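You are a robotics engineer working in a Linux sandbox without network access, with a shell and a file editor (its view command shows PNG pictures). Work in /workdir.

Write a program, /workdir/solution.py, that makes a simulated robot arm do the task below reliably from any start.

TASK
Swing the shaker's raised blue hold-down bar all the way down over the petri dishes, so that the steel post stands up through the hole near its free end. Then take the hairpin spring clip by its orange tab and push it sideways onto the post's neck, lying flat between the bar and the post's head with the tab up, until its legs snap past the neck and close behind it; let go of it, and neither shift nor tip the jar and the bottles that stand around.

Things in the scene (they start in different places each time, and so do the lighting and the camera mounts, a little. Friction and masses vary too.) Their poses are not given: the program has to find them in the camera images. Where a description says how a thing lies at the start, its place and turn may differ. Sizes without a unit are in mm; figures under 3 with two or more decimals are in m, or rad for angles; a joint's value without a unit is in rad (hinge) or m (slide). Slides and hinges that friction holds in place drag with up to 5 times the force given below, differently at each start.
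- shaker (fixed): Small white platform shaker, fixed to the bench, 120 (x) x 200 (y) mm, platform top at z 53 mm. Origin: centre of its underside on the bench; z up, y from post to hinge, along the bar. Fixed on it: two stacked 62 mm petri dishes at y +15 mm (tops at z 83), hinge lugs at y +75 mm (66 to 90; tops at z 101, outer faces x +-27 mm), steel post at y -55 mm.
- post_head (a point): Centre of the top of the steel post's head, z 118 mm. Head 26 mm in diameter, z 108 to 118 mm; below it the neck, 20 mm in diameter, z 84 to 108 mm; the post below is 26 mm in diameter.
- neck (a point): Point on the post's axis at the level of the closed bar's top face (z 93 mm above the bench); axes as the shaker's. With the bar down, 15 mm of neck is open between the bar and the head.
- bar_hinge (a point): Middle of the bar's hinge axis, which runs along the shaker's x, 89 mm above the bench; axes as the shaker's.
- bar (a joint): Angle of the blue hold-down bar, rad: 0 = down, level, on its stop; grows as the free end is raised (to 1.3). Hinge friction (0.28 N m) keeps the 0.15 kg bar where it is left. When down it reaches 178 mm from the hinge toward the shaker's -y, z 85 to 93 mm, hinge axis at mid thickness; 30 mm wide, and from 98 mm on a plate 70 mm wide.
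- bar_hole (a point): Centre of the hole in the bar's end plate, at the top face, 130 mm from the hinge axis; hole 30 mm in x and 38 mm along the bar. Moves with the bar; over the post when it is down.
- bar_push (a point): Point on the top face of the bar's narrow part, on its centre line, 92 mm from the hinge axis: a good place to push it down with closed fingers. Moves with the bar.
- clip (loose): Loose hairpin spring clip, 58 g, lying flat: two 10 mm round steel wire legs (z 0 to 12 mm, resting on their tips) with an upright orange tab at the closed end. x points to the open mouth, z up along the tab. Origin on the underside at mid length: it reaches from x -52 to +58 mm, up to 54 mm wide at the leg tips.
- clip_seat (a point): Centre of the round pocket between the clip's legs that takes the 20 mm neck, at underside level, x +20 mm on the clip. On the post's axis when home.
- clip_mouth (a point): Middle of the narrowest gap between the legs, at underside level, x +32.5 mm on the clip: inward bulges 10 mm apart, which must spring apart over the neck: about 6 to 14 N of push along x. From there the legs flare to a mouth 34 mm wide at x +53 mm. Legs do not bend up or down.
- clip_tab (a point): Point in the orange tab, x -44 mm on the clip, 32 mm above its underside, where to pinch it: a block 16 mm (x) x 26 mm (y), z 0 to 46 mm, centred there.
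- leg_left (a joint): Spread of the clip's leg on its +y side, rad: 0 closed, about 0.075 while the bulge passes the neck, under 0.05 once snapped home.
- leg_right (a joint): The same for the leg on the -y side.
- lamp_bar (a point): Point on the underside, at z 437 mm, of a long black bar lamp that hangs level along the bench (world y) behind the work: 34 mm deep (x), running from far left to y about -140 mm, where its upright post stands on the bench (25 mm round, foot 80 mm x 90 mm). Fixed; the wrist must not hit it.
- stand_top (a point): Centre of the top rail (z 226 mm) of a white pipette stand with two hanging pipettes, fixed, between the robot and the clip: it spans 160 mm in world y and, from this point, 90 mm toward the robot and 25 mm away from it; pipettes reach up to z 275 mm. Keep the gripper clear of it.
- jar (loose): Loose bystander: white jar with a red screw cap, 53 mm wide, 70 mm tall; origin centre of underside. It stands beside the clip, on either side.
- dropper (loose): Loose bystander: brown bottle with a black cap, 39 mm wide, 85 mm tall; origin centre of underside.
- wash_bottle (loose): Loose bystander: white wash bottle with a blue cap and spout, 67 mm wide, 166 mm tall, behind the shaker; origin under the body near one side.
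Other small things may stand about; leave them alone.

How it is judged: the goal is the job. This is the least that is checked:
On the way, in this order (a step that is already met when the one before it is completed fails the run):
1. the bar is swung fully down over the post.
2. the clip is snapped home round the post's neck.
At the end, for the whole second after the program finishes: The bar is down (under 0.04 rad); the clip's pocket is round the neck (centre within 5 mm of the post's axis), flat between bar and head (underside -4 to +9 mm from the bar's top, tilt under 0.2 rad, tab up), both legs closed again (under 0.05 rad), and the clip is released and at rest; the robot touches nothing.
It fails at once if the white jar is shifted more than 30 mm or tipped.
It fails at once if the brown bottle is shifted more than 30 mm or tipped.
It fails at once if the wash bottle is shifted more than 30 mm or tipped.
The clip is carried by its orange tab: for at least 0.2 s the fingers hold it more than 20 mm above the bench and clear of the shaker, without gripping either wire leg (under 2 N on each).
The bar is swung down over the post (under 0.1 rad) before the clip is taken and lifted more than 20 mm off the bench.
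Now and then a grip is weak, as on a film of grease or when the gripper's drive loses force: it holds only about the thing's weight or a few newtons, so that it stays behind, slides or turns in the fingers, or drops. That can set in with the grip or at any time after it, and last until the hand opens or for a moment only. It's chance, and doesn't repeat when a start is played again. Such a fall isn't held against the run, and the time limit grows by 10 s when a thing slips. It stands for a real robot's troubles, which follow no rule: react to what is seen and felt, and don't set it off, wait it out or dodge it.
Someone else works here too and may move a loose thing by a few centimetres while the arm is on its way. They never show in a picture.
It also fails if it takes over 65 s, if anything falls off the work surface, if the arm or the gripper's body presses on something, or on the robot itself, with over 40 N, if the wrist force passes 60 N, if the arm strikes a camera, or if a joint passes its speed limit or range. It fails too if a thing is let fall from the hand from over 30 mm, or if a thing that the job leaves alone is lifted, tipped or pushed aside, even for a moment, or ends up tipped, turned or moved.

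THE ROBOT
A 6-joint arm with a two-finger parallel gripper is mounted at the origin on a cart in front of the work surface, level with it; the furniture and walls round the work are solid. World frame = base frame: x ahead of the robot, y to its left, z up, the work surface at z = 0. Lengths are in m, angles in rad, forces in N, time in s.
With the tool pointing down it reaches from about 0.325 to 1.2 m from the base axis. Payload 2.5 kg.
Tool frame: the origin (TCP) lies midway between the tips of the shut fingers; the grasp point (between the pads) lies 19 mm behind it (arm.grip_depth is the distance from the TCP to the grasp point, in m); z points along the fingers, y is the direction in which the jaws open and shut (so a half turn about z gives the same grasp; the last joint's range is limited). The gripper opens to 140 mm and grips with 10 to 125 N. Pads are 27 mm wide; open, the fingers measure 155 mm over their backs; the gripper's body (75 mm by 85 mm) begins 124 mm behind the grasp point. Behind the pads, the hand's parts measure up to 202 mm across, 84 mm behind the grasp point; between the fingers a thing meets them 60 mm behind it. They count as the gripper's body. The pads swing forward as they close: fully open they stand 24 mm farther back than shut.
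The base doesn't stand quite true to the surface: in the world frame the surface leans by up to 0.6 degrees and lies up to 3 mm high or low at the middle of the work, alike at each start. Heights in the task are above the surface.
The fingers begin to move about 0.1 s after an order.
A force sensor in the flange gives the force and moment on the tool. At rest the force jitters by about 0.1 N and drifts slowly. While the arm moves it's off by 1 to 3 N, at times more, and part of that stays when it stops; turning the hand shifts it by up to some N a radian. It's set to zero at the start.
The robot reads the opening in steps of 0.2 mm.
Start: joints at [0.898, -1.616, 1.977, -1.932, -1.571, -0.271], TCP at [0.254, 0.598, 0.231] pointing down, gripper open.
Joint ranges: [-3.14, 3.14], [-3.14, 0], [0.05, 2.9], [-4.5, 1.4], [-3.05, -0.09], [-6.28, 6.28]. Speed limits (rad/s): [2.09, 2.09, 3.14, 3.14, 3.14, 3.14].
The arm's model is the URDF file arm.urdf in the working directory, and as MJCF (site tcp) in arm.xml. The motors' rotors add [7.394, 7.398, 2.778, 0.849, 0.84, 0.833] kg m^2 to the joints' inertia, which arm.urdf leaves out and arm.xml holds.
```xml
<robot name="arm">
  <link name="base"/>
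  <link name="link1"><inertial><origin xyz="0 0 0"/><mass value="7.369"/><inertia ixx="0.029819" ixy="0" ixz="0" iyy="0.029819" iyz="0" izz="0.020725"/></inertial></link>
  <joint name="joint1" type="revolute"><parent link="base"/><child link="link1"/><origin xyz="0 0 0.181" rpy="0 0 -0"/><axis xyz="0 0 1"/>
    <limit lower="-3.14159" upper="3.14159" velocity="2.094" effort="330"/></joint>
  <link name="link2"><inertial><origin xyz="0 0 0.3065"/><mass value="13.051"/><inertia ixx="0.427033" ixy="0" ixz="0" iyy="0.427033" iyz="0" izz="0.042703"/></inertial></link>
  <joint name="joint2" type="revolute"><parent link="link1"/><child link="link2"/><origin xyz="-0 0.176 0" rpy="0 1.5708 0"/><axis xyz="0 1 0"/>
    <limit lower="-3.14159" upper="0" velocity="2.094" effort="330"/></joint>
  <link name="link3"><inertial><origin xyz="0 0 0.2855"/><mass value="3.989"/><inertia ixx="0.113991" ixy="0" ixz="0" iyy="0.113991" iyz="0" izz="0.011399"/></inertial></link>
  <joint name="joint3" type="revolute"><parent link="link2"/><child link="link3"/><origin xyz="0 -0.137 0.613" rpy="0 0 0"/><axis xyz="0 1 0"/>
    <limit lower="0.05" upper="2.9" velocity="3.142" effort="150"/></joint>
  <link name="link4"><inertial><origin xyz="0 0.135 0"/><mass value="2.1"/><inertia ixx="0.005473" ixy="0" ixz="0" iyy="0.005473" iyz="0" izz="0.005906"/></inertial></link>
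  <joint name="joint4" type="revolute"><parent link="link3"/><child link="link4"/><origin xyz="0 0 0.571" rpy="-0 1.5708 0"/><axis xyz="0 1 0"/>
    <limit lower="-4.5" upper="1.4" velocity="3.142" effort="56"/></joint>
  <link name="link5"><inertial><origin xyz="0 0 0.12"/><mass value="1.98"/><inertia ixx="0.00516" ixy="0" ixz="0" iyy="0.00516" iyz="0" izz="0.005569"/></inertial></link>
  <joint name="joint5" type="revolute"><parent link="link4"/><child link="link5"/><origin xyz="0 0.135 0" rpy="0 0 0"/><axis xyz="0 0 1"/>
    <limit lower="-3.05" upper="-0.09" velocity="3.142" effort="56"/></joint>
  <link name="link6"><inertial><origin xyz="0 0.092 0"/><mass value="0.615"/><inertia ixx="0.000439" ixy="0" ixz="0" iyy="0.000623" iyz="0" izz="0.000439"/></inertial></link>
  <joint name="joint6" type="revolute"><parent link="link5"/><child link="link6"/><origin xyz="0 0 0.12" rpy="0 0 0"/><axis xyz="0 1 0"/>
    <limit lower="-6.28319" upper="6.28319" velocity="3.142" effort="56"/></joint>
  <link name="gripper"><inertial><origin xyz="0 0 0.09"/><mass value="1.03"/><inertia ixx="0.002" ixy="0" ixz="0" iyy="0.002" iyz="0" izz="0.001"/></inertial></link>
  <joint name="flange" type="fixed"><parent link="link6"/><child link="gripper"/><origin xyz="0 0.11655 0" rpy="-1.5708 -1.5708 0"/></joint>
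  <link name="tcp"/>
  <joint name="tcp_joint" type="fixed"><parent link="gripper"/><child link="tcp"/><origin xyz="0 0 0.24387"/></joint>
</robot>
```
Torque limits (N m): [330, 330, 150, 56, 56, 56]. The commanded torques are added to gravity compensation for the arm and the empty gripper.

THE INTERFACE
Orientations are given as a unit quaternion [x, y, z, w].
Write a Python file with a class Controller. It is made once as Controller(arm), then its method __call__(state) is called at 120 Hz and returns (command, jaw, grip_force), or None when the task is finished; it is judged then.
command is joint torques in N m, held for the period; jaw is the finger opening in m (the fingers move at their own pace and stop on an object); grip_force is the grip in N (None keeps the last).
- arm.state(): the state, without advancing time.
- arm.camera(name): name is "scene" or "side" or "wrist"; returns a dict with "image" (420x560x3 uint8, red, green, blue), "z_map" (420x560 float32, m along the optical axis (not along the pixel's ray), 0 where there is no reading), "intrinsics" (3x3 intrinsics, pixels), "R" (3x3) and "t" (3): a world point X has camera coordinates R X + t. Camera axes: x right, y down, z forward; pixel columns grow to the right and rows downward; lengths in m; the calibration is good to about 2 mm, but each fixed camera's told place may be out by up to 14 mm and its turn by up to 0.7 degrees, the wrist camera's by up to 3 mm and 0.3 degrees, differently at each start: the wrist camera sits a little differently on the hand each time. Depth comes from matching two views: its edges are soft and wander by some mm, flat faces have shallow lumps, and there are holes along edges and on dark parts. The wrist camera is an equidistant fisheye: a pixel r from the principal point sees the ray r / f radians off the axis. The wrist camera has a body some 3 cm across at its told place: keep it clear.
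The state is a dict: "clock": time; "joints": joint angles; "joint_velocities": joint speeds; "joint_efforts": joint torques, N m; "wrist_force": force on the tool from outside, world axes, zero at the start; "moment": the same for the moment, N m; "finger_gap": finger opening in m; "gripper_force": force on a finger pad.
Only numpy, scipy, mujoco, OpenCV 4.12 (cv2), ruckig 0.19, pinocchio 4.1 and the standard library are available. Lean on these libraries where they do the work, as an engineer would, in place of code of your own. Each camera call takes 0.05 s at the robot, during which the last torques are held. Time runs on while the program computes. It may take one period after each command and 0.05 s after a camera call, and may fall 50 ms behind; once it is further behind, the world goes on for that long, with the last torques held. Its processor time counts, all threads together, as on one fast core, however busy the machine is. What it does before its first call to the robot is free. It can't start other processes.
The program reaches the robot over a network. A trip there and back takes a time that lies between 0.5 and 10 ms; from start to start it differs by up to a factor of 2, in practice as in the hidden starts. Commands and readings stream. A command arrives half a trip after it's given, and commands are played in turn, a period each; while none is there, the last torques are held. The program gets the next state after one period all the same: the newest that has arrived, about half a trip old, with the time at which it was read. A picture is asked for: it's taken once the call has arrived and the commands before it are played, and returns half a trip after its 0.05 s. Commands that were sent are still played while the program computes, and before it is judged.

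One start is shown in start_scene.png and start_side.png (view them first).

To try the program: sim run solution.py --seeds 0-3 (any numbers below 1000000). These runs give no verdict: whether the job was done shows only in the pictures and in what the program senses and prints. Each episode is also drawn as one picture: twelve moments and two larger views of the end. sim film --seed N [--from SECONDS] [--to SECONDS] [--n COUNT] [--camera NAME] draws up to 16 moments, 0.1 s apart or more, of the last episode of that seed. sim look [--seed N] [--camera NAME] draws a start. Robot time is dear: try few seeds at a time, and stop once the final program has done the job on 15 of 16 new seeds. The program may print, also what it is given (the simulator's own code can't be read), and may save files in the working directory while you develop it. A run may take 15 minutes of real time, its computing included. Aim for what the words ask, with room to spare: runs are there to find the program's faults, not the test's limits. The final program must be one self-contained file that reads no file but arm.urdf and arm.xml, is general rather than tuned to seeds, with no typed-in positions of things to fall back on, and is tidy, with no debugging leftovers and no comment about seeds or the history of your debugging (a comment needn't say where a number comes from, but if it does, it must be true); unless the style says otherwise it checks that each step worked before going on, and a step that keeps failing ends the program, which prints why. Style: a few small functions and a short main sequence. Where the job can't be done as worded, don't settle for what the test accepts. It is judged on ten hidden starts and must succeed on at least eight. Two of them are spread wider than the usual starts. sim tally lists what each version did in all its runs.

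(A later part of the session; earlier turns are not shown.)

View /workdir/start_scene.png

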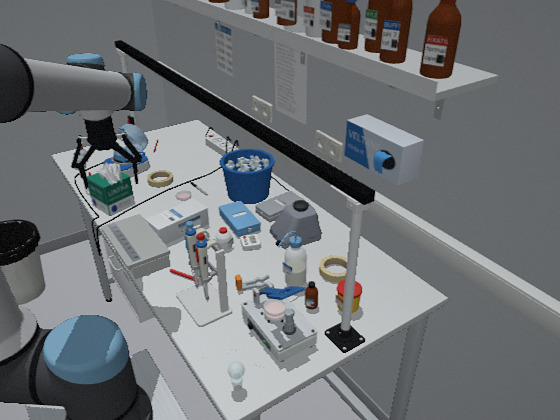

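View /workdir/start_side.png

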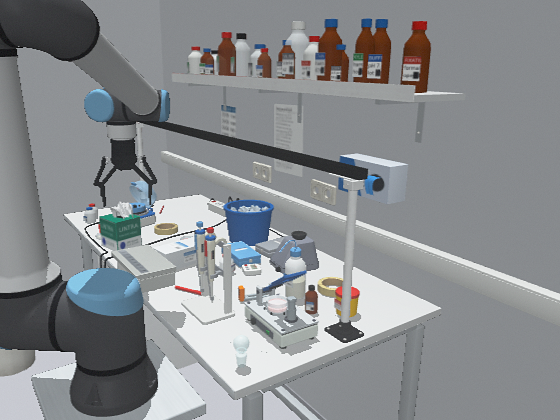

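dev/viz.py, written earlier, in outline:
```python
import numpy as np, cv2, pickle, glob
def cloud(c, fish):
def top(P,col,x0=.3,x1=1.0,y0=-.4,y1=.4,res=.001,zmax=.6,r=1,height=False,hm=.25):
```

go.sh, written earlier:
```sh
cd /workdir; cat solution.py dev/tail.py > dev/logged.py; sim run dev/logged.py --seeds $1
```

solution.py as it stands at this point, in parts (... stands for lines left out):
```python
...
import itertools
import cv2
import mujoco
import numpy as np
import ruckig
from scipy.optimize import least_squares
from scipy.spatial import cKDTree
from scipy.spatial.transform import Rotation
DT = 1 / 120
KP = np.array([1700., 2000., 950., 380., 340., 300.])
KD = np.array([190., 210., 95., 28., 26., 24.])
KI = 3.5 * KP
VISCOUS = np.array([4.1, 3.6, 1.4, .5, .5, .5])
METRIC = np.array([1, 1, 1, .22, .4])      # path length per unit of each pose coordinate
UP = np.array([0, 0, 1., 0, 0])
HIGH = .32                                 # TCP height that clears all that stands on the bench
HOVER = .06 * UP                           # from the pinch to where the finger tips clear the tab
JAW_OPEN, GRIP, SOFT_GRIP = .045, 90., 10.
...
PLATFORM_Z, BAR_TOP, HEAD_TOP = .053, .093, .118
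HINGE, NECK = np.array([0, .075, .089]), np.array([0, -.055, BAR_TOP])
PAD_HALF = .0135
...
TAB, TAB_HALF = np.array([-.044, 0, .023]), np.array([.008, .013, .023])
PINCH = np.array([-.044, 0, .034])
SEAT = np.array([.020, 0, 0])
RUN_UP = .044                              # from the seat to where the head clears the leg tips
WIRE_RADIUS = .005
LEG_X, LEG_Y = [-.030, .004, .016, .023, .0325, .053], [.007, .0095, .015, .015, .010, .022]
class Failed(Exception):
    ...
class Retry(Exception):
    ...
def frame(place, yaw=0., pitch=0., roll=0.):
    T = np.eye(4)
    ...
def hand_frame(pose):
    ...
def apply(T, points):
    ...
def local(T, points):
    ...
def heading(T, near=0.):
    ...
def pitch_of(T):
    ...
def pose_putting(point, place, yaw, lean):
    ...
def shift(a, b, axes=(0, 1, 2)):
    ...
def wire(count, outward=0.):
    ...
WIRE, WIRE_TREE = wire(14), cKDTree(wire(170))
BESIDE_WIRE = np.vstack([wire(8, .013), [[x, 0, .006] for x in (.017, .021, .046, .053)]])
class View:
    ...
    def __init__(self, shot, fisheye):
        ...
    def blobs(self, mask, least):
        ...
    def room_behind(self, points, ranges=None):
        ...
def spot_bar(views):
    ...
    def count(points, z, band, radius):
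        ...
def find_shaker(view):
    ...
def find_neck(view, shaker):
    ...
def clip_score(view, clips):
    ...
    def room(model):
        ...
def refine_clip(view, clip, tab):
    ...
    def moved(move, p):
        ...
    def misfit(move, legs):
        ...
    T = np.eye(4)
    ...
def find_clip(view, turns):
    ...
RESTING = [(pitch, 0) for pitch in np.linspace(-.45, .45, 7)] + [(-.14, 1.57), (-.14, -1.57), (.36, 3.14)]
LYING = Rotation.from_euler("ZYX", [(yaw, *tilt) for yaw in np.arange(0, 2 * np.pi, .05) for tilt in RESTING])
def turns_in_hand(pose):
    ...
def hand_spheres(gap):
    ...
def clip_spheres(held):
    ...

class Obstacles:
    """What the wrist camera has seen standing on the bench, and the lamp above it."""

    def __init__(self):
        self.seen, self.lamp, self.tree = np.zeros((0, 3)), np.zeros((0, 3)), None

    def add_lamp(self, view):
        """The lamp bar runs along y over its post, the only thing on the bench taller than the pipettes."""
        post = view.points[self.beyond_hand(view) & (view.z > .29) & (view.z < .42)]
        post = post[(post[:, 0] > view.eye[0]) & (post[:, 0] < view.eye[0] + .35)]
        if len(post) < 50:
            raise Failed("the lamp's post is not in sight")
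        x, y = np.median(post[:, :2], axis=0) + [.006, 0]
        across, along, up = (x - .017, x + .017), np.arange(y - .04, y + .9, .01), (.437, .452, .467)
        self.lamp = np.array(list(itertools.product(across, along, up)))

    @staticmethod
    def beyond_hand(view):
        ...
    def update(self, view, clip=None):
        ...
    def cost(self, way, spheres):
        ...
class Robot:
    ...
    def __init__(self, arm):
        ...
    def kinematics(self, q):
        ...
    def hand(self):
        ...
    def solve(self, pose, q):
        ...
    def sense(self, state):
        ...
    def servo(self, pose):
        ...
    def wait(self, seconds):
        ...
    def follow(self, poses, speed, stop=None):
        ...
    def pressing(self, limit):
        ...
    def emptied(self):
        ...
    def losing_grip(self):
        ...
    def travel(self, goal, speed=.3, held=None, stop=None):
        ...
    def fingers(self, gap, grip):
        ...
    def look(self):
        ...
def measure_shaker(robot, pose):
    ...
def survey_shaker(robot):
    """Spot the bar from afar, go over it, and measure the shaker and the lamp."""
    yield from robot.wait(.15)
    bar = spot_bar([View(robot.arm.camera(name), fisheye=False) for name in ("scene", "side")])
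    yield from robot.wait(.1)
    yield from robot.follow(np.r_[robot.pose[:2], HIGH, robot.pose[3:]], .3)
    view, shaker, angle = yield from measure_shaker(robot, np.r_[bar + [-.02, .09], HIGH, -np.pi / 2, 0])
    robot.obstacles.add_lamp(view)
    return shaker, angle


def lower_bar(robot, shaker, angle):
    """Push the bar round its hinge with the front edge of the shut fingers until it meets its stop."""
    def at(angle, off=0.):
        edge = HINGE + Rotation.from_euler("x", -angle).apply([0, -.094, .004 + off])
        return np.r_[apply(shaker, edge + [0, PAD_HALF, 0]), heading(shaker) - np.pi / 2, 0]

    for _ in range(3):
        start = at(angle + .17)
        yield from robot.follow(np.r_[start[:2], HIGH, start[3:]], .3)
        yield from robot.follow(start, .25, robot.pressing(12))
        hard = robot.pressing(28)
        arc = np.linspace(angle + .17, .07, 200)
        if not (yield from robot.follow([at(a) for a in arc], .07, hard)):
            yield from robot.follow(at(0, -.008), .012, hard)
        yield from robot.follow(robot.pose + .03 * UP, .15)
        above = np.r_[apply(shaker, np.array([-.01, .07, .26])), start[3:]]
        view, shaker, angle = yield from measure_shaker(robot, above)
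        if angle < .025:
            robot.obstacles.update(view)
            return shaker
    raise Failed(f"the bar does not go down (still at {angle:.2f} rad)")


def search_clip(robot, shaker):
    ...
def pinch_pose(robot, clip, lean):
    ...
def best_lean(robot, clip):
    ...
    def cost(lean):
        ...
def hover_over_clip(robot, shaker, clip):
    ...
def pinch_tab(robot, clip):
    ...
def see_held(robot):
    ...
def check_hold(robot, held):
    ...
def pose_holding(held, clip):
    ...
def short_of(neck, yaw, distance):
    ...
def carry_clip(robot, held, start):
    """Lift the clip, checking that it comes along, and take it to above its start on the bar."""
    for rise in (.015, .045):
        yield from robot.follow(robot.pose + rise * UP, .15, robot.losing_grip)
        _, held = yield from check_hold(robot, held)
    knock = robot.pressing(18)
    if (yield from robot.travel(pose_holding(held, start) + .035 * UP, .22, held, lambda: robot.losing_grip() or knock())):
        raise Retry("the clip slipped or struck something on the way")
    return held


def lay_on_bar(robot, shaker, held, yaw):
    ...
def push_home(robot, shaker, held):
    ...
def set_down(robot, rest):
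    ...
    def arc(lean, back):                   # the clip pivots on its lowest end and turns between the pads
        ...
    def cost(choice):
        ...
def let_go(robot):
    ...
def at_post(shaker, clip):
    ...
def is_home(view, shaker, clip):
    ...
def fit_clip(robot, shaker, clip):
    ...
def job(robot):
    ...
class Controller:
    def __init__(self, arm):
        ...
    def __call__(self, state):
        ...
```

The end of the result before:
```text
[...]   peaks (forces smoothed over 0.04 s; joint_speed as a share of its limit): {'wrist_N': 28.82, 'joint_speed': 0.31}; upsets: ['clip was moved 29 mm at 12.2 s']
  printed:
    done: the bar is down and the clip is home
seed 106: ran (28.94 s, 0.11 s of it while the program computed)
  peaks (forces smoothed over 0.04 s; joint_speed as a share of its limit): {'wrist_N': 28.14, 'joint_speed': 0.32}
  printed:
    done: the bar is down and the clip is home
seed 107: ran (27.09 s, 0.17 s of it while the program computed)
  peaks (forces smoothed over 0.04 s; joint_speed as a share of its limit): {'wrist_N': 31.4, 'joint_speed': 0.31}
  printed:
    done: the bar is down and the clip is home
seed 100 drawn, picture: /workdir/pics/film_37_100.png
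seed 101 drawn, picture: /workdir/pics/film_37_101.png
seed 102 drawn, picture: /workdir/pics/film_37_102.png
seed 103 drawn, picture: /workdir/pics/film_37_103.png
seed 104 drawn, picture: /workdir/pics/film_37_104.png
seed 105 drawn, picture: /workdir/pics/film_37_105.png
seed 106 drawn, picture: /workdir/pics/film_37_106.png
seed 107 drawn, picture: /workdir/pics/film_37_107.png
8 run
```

```bash
cd /workdir; sh dev/go.sh 100 | tee /tmp/o; cd dev; cat > t3.py <<'E'
import sys; sys.path.insert(0,'/workdir')
from solution import *
from viz import pickle,glob
np.set_printoptions(precision=3,suppress=True,linewidth=200)
for f in sorted(glob.glob('../data/run*')):
    D=pickle.load(open(f,'rb')); v=View(D['shots'][2][3],1); s,a=find_shaker(v)
    p=v.points[Obstacles.beyond_hand(v)]; p=p[(p[:,0]>v.eye[0])&(p[:,0]<v.eye[0]+.35)]
    q=p[(p[:,2]>.29)&(p[:,2]<.42)]; w=p[(p[:,2]>.205)&(p[:,2]<.42)&(p[:,1]<s[1,3]-.02)&(p[:,0]>s[0,3]+.08)]
    print(v.eye,s[:2,3],round(a,2),len(q),np.median(q,0) if len(q) else 0,len(w),np.median(w,0))
cv2.imwrite('/tmp/a.png',D['shots'][2][3]['image'][...,::-1])
E
python t3.py
```

View /tmp/a.png

```text
seed 100: ran (5.26 s)
  peaks (forces smoothed over 0.04 s; joint_speed as a share of its limit): {'wrist_N': 1.55, 'joint_speed': 0.3}
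  printed:
    data/run_1799222462.889.pkl
      4.0 find_shaker (array([ 0.4737,  0.0205, -0.0012]), -0.288, 0.931)
    stopped: the lamp's post is not in sight
seed 100 drawn, picture: /workdir/pics/film_38_100.png
1 run
[ 0.44  -0.003  0.543] [ 0.445 -0.003] 0.73 1476 [ 0.593 -0.098  0.33 ] 2491 [ 0.593 -0.098  0.304]
[ 0.449 -0.013  0.543] [ 0.466 -0.006] 0.84 1091 [ 0.592 -0.097  0.322] 2017 [ 0.592 -0.097  0.295]
[0.449 0.034 0.543] [0.461 0.05 ] 0.56 148 [ 0.602 -0.092  0.299] 1039 [ 0.598 -0.094  0.259]
[ 0.46  -0.007  0.543] [0.481 0.011] 0.73 1029 [ 0.594 -0.099  0.319] 1933 [ 0.594 -0.099  0.294]
[0.457 0.011 0.543] [0.472 0.032] 0.43 891 [ 0.595 -0.098  0.317] 1849 [ 0.594 -0.099  0.288]
[ 0.423 -0.026  0.543] [ 0.439 -0.008] 0.44 1651 [ 0.593 -0.101  0.334] 2644 [ 0.593 -0.101  0.311]
[0.459 0.016 0.543] [ 0.459 -0.002] 0.94 776 [ 0.596 -0.095  0.314] 1718 [ 0.595 -0.096  0.284]
[0.442 0.028 0.543] [0.465 0.045] 0.56 374 [ 0.599 -0.094  0.305] 1335 [ 0.597 -0.096  0.268]
[0.444 0.029 0.543] [0.449 0.051] 0.87 302 [ 0.599 -0.095  0.304] 1258 [ 0.596 -0.096  0.267]
[0.461 0.002 0.543] [ 0.475 -0.008] 0.79 1051 [ 0.592 -0.098  0.32 ] 1995 [ 0.592 -0.098  0.294]
[ 0.465 -0.033  0.543] [ 0.484 -0.011] 0.68 640 [ 0.596 -0.098  0.311] 1520 [ 0.596 -0.098  0.282]
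[ 0.41  -0.     0.543] [0.436 0.013] 0.48 2268 [ 0.592 -0.098  0.347] 3252 [ 0.592 -0.098  0.325]
[0.423 0.034 0.543] [0.447 0.046] 0.59 245 [ 0.598 -0.095  0.303] 1211 [ 0.595 -0.097  0.264]
[0.46  0.025 0.543] [0.474 0.038] 0.44 291 [ 0.595 -0.095  0.303] 1222 [ 0.593 -0.096  0.266]
[0.438 0.036 0.543] [0.465 0.044] 0.56 128 [ 0.602 -0.094  0.298] 1031 [ 0.598 -0.096  0.256]
[0.438 0.036 0.543] [0.465 0.044] 0.56 128 [ 0.602 -0.094  0.298] 1031 [ 0.598 -0.096  0.256]
[0.438 0.036 0.543] [0.465 0.044] 0.56 128 [ 0.602 -0.094  0.298] 1031 [ 0.598 -0.096  0.256]
[0.466 0.04  0.543] [0.474 0.02 ] 0.93 0 0 675 [ 0.596 -0.095  0.241]
```

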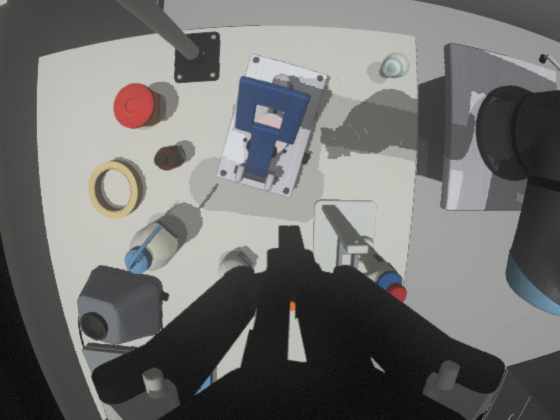

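```bash
cd /workdir; python - <<'E'
s=open('solution.py').read()
def r(a,b,n=1):
    global s
    assert s.count(a)==n,a
    s=s.replace(a,b)
a=s.index('    def add_lamp'); b=s.index('        across, along, up')
s=s[:a]+'''    def add_lamp(self, view, shaker):
        """Place the lamp bar over its post, the tall thing behind the shaker's right end; False if unseen."""
        post = view.points[self.beyond_hand(view) & ~view.blue & (view.z > .12) & (view.z < .42)]
        behind, left = (post[:, :2] - shaker[:2, 3]).T
        post = post[(behind > .06) & (behind < .3) & (left < -.02)]
        if len(post) < 200:
            return False
        x, y = np.median(post[:, :2], axis=0) + [.006, 0]      # only the near side is seen
'''+s[b:]
r('''across, along, up)))
''','''across, along, up)))
        return True
''')
r('''    robot.obstacles.add_lamp(view)
    return shaker, angle
''','''    for _ in range(3):
        if robot.obstacles.add_lamp(view, shaker):
            return shaker, angle
        yield from robot.follow(robot.pose - [0, .05, 0, 0, 0], .3)
        view = yield from robot.look()
    raise Failed("the lamp's post is not in sight")
''')
r('''    knock = robot.pressing(18)
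    if (yield from robot.travel(pose_holding(held, start) + .035 * UP, .22, held, lambda: robot.losing_grip() or knock())):''','''    goal, knock = pose_holding(held, start) + .035 * UP, robot.pressing(18)
    if (yield from robot.travel(goal, .22, held, lambda: robot.losing_grip() or knock())):''')
open('solution.py','w').write(s)
E
cd dev; cat > t3.py <<'E'
import sys; sys.path.insert(0,'/workdir')
from solution import *
from viz import pickle,glob
for f in sorted(glob.glob('../data/run*')):
    D=pickle.load(open(f,'rb')); v=View(D['shots'][2][3],1); s,a=find_shaker(v); o=Obstacles(); print(o.add_lamp(v,s),o.lamp[0].round(3),end='; ')
E
python t3.py; cd ..; echo; sim run solution.py --seeds 100; sim run solution.py --seeds 200-207
```

```text
True [ 0.582 -0.138  0.437]; True [ 0.581 -0.137  0.437]; True [ 0.587 -0.135  0.437]; True [ 0.583 -0.139  0.437]; True [ 0.583 -0.139  0.437]; True [ 0.582 -0.14   0.437]; True [ 0.584 -0.136  0.437]; True [ 0.586 -0.137  0.437]; True [ 0.584 -0.137  0.437]; True [ 0.581 -0.138  0.437]; True [ 0.585 -0.138  0.437]; True [ 0.581 -0.138  0.437]; True [ 0.584 -0.138  0.437]; True [ 0.582 -0.136  0.437]; True [ 0.586 -0.136  0.437]; True [ 0.586 -0.136  0.437]; True [ 0.586 -0.136  0.437]; True [ 0.584 -0.135  0.437]; 
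seed 100: ran (28.9 s, 0.11 s of it while the program computed)
  peaks (forces smoothed over 0.04 s; joint_speed as a share of its limit): {'wrist_N': 28.42, 'joint_speed': 0.33}
  printed:
    done: the bar is down and the clip is home
seed 100 drawn, picture: /workdir/pics/film_39_100.png
1 run
seed 200: ran (28.12 s, 0.25 s of it while the program computed)
  peaks (forces smoothed over 0.04 s; joint_speed as a share of its limit): {'wrist_N': 30.25, 'joint_speed': 0.32}
  printed:
    done: the bar is down and the clip is home
seed 201: ran (29.47 s, 0.32 s of it while the program computed)
  peaks (forces smoothed over 0.04 s; joint_speed as a share of its limit): {'wrist_N': 29.09, 'joint_speed': 0.31}
  printed:
    done: the bar is down and the clip is home
seed 202: ran (28.11 s, 0.25 s of it while the program computed)
  peaks (forces smoothed over 0.04 s; joint_speed as a share of its limit): {'wrist_N': 28.89, 'joint_speed': 0.33}
  printed:
    done: the bar is down and the clip is home
seed 203: ran (28.58 s, 0.33 s of it while the program computed)
  peaks (forces smoothed over 0.04 s; joint_speed as a share of its limit): {'wrist_N': 29.46, 'joint_speed': 0.32}; upsets: ['clip was moved 23 mm at 11.8 s']
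  printed:
    done: the bar is down and the clip is home
seed 204: ran (29.47 s, 0.31 s of it while the program computed)
  peaks (forces smoothed over 0.04 s; joint_speed as a share of its limit): {'wrist_N': 29.3, 'joint_speed': 0.32}
  printed:
    done: the bar is down and the clip is home
seed 205: ran (34.3 s, 0.58 s of it while the program computed)
  peaks (forces smoothed over 0.04 s; joint_speed as a share of its limit): {'wrist_N': 28.86, 'joint_speed': 0.31}; upsets: ['clip was moved 21 mm at 12.2 s']
  printed:
    22.0 s: the clip slipped
    done: the bar is down and the clip is home
seed 206: ran (30.47 s, 0.28 s of it while the program computed)
  peaks (forces smoothed over 0.04 s; joint_speed as a share of its limit): {'wrist_N': 28.64, 'joint_speed': 0.32}; upsets: ['clip was moved 22 mm at 12.8 s']
  printed:
    done: the bar is down and the clip is home
seed 207: ran (30.91 s, 0.31 s of it while the program computed)
  peaks (forces smoothed over 0.04 s; joint_speed as a share of its limit): {'wrist_N': 28.97, 'joint_speed': 0.34}; upsets: ['clip was moved 16 mm at 5.5 s']
  printed:
    done: the bar is down and the clip is home
seed 200 drawn, picture: /workdir/pics/film_47_200.png
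seed 201 drawn, picture: /workdir/pics/film_47_201.png
seed 202 drawn, picture: /workdir/pics/film_47_202.png
seed 203 drawn, picture: /workdir/pics/film_47_203.png
seed 204 drawn, picture: /workdir/pics/film_47_204.png
seed 205 drawn, picture: /workdir/pics/film_47_205.png
seed 206 drawn, picture: /workdir/pics/film_47_206.png
seed 207 drawn, picture: /workdir/pics/film_47_207.png
8 run
```

```bash
cd /workdir; sim run solution.py --seeds 208-215; sim tally solution.py; python -c "
import cv2,glob,numpy as np
fs=[sorted(glob.glob(f'pics/film_*_{s}.png'))[-1] for s in range(200,216)]
ims=[cv2.imread(f)[675:,:600][20:380,60:540] for f in fs]
for im,s in zip(ims,range(200,216)): cv2.putText(im,str(s),(5,25),0,.8,(0,255,255),2)
cv2.imwrite('/tmp/a.png',np.vstack([np.hstack(ims[i:i+4]) for i in range(0,16,4)]))"; sim film --seed 205 --from 19 --to 33 --n 16 --camera wrist
```

View /tmp/a.png

```text
seed 208: ran (28.74 s, 0.23 s of it while the program computed)
  peaks (forces smoothed over 0.04 s; joint_speed as a share of its limit): {'wrist_N': 30.18, 'joint_speed': 0.31}
  printed:
    done: the bar is down and the clip is home
seed 209: ran (32.67 s, 0.26 s of it while the program computed)
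  peaks (forces smoothed over 0.04 s; joint_speed as a share of its limit): {'wrist_N': 28.53, 'joint_speed': 0.32}
  printed:
    15.8 s: the clip slipped
    done: the bar is down and the clip is home
seed 210: ran (29.51 s, 0.28 s of it while the program computed)
  peaks (forces smoothed over 0.04 s; joint_speed as a share of its limit): {'wrist_N': 29.33, 'joint_speed': 0.3}; upsets: ['clip was moved 23 mm at 11.9 s']
  printed:
    done: the bar is down and the clip is home
seed 211: ran (45.03 s, 0.47 s of it while the program computed)
  peaks (forces smoothed over 0.04 s; joint_speed as a share of its limit): {'wrist_N': 29.73, 'joint_speed': 0.32}; upsets: ['clip was moved 22 mm at 12.0 s']
  printed:
    16.4 s: the clip slipped
    24.8 s: the clip slipped or struck something on the way
    done: the bar is down and the clip is home
seed 212: ran (27.92 s, 0.29 s of it while the program computed)
  peaks (forces smoothed over 0.04 s; joint_speed as a share of its limit): {'wrist_N': 29.77, 'joint_speed': 0.32}
  printed:
    done: the bar is down and the clip is home
seed 213: ran (28.87 s, 0.3 s of it while the program computed)
  peaks (forces smoothed over 0.04 s; joint_speed as a share of its limit): {'wrist_N': 28.28, 'joint_speed': 0.31}
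  printed:
    done: the bar is down and the clip is home
seed 214: ran (29.34 s, 0.23 s of it while the program computed)
  peaks (forces smoothed over 0.04 s; joint_speed as a share of its limit): {'wrist_N': 27.82, 'joint_speed': 0.33}; upsets: ['clip was moved 24 mm at 12.0 s']
  printed:
    done: the bar is down and the clip is home
seed 215: ran (28.99 s, 0.37 s of it while the program computed)
  peaks (forces smoothed over 0.04 s; joint_speed as a share of its limit): {'wrist_N': 27.79, 'joint_speed': 0.31}; upsets: ['clip was moved 25 mm at 6.7 s']
  printed:
    done: the bar is down and the clip is home
seed 208 drawn, picture: /workdir/pics/film_55_208.png
seed 209 drawn, picture: /workdir/pics/film_55_209.png
seed 210 drawn, picture: /workdir/pics/film_55_210.png
seed 211 drawn, picture: /workdir/pics/film_55_211.png
seed 212 drawn, picture: /workdir/pics/film_55_212.png
seed 213 drawn, picture: /workdir/pics/film_55_213.png
seed 214 drawn, picture: /workdir/pics/film_55_214.png
seed 215 drawn, picture: /workdir/pics/film_55_215.png
8 run
versions 1-1: 8 runs
version 2, dev/explore.py: 4 runs, on seeds 0-3; peak wrist force 62 N, highest fall 0 mm, largest shift of a thing to be left alone 2 mm
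version 3, dev/logged.py: 3 runs, on seeds 0-2; peak wrist force 26 N, highest fall 0 mm, largest shift of a thing to be left alone 2 mm
version 4, dev/logged.py: 8 runs, on seeds 3-10; peak wrist force 31 N, highest fall 0 mm, largest shift of a thing to be left alone 2 mm
version 5, dev/wa.py: 1 runs, on seeds 11; peak wrist force 29 N, highest fall 48 mm, largest shift of a thing to be left alone 2 mm
version 6, dev/wb.py: 1 runs, on seeds 12; peak wrist force 31 N, highest fall 0 mm, largest shift of a thing to be left alone 2 mm
version 7, dev/wc.py: 1 runs, on seeds 13; peak wrist force 29 N, highest fall 29 mm, largest shift of a thing to be left alone 2 mm
version 8, dev/wd.py: 1 runs, on seeds 7; peak wrist force 29 N, highest fall 12 mm, largest shift of a thing to be left alone 1 mm
version 9, dev/wd.py: 1 runs, on seeds 7; peak wrist force 29 N, highest fall 16 mm, largest shift of a thing to be left alone 1 mm
version 10, dev/wd.py: 1 runs, on seeds 7; peak wrist force 29 N, highest fall 0 mm, largest shift of a thing to be left alone 1 mm
version 11, solution.py: 8 runs, on seeds 100-107; peak wrist force 31 N, highest fall 1 mm, largest shift of a thing to be left alone 2 mm
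version 12, dev/logged.py: 1 runs, on seeds 100; peak wrist force 2 N, highest fall 0 mm, largest shift of a thing to be left alone 2 mm
version 13, solution.py as it stands: 17 runs, on seeds 100,200-215; peak wrist force 30 N, highest fall 2 mm, largest shift of a thing to be left alone 2 mm
picture: /workdir/pics/part_0_205.png
```

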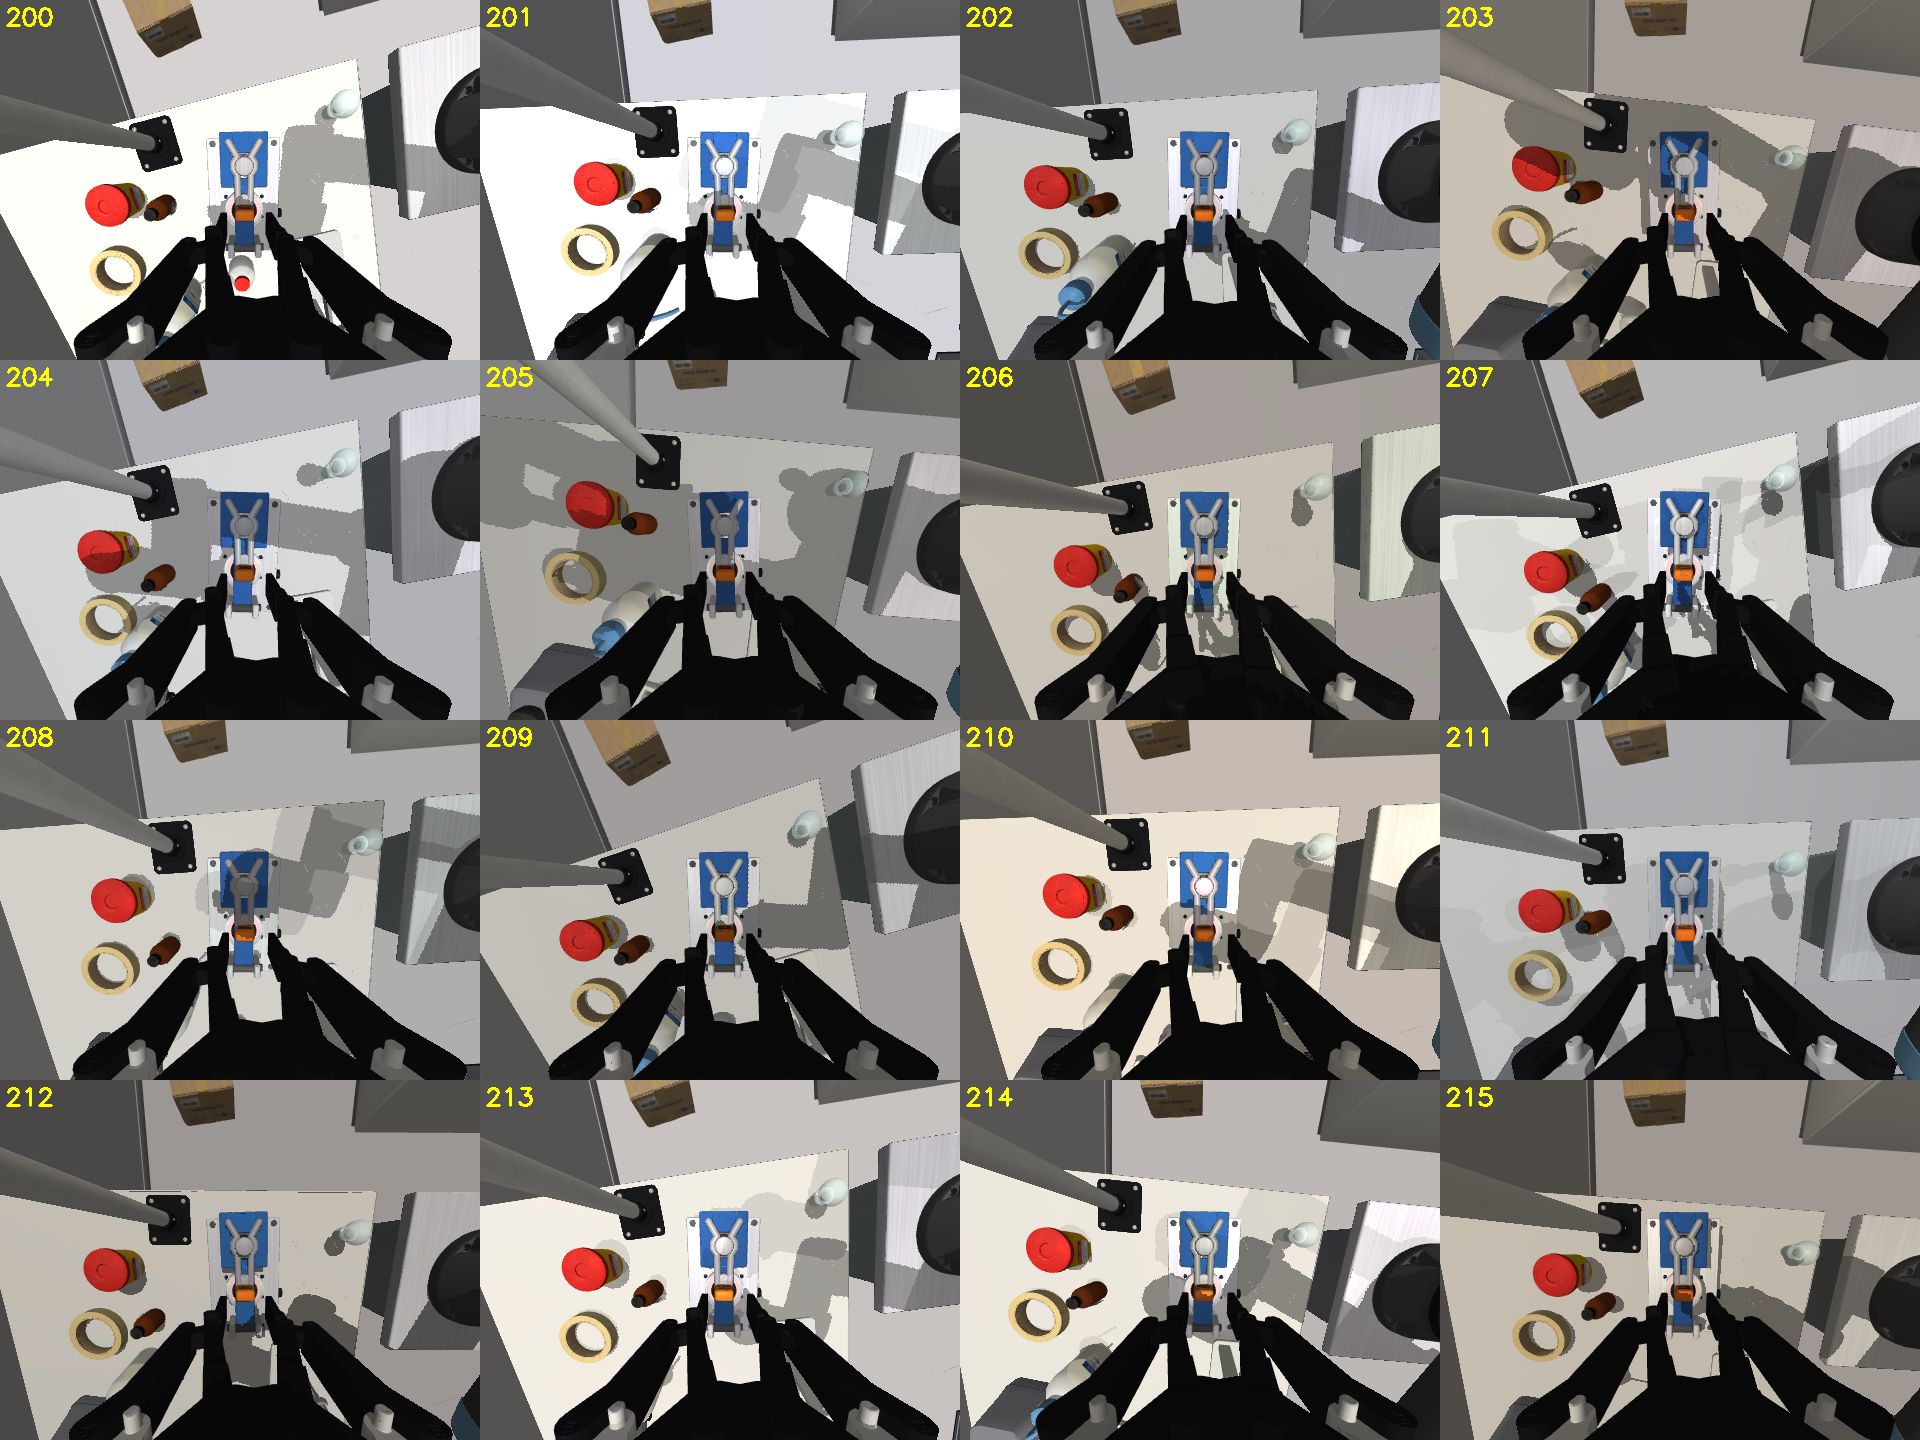

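```bash
cd /workdir; sim film --seed 211 --from 23.6 --to 29.6 --n 16 --camera wrist | tee /tmp/o; cp $(awk '{print $2}' /tmp/o) /tmp/a.png; wc -l solution.py; grep -n -i "seed\|debug\|pickle" solution.py
```

View /tmp/a.png

```text
picture: /workdir/pics/part_1_211.png
717 solution.py
```

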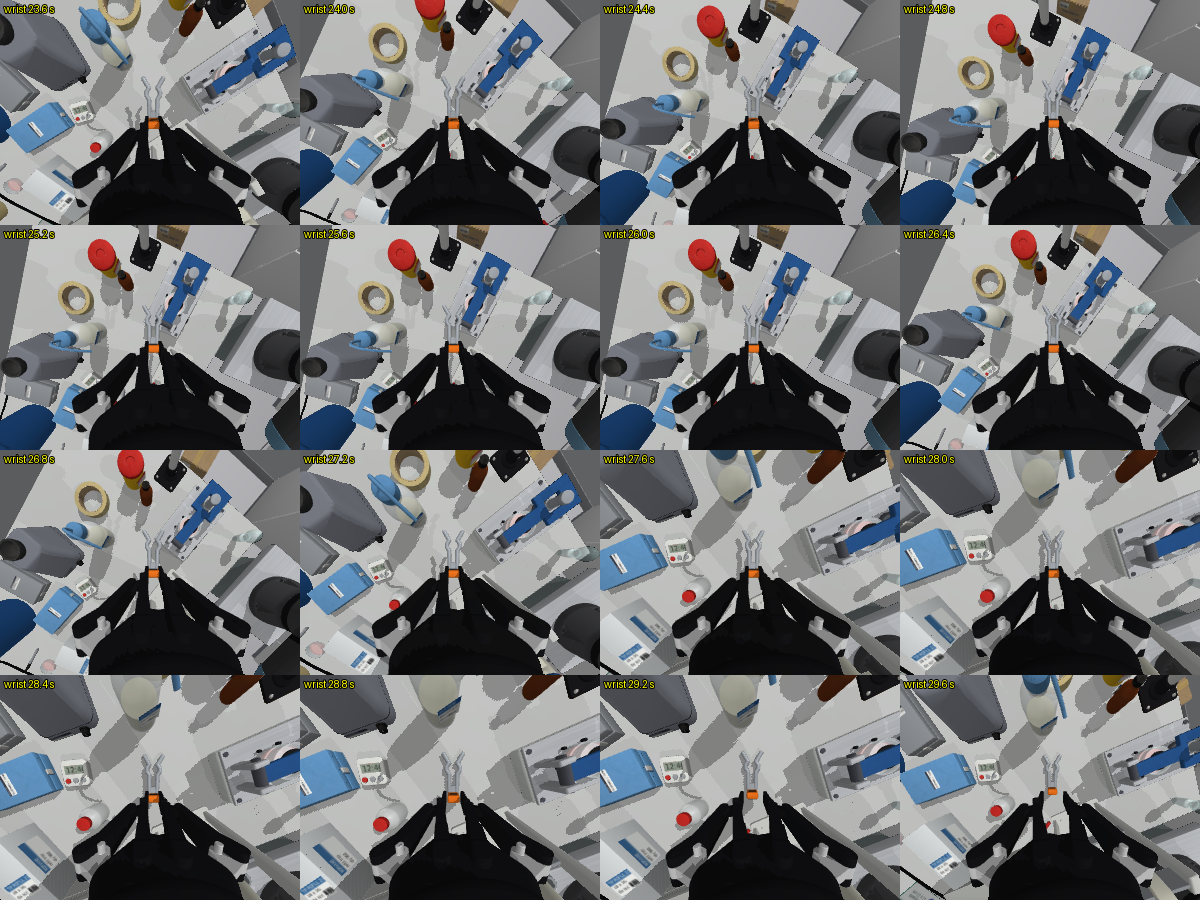

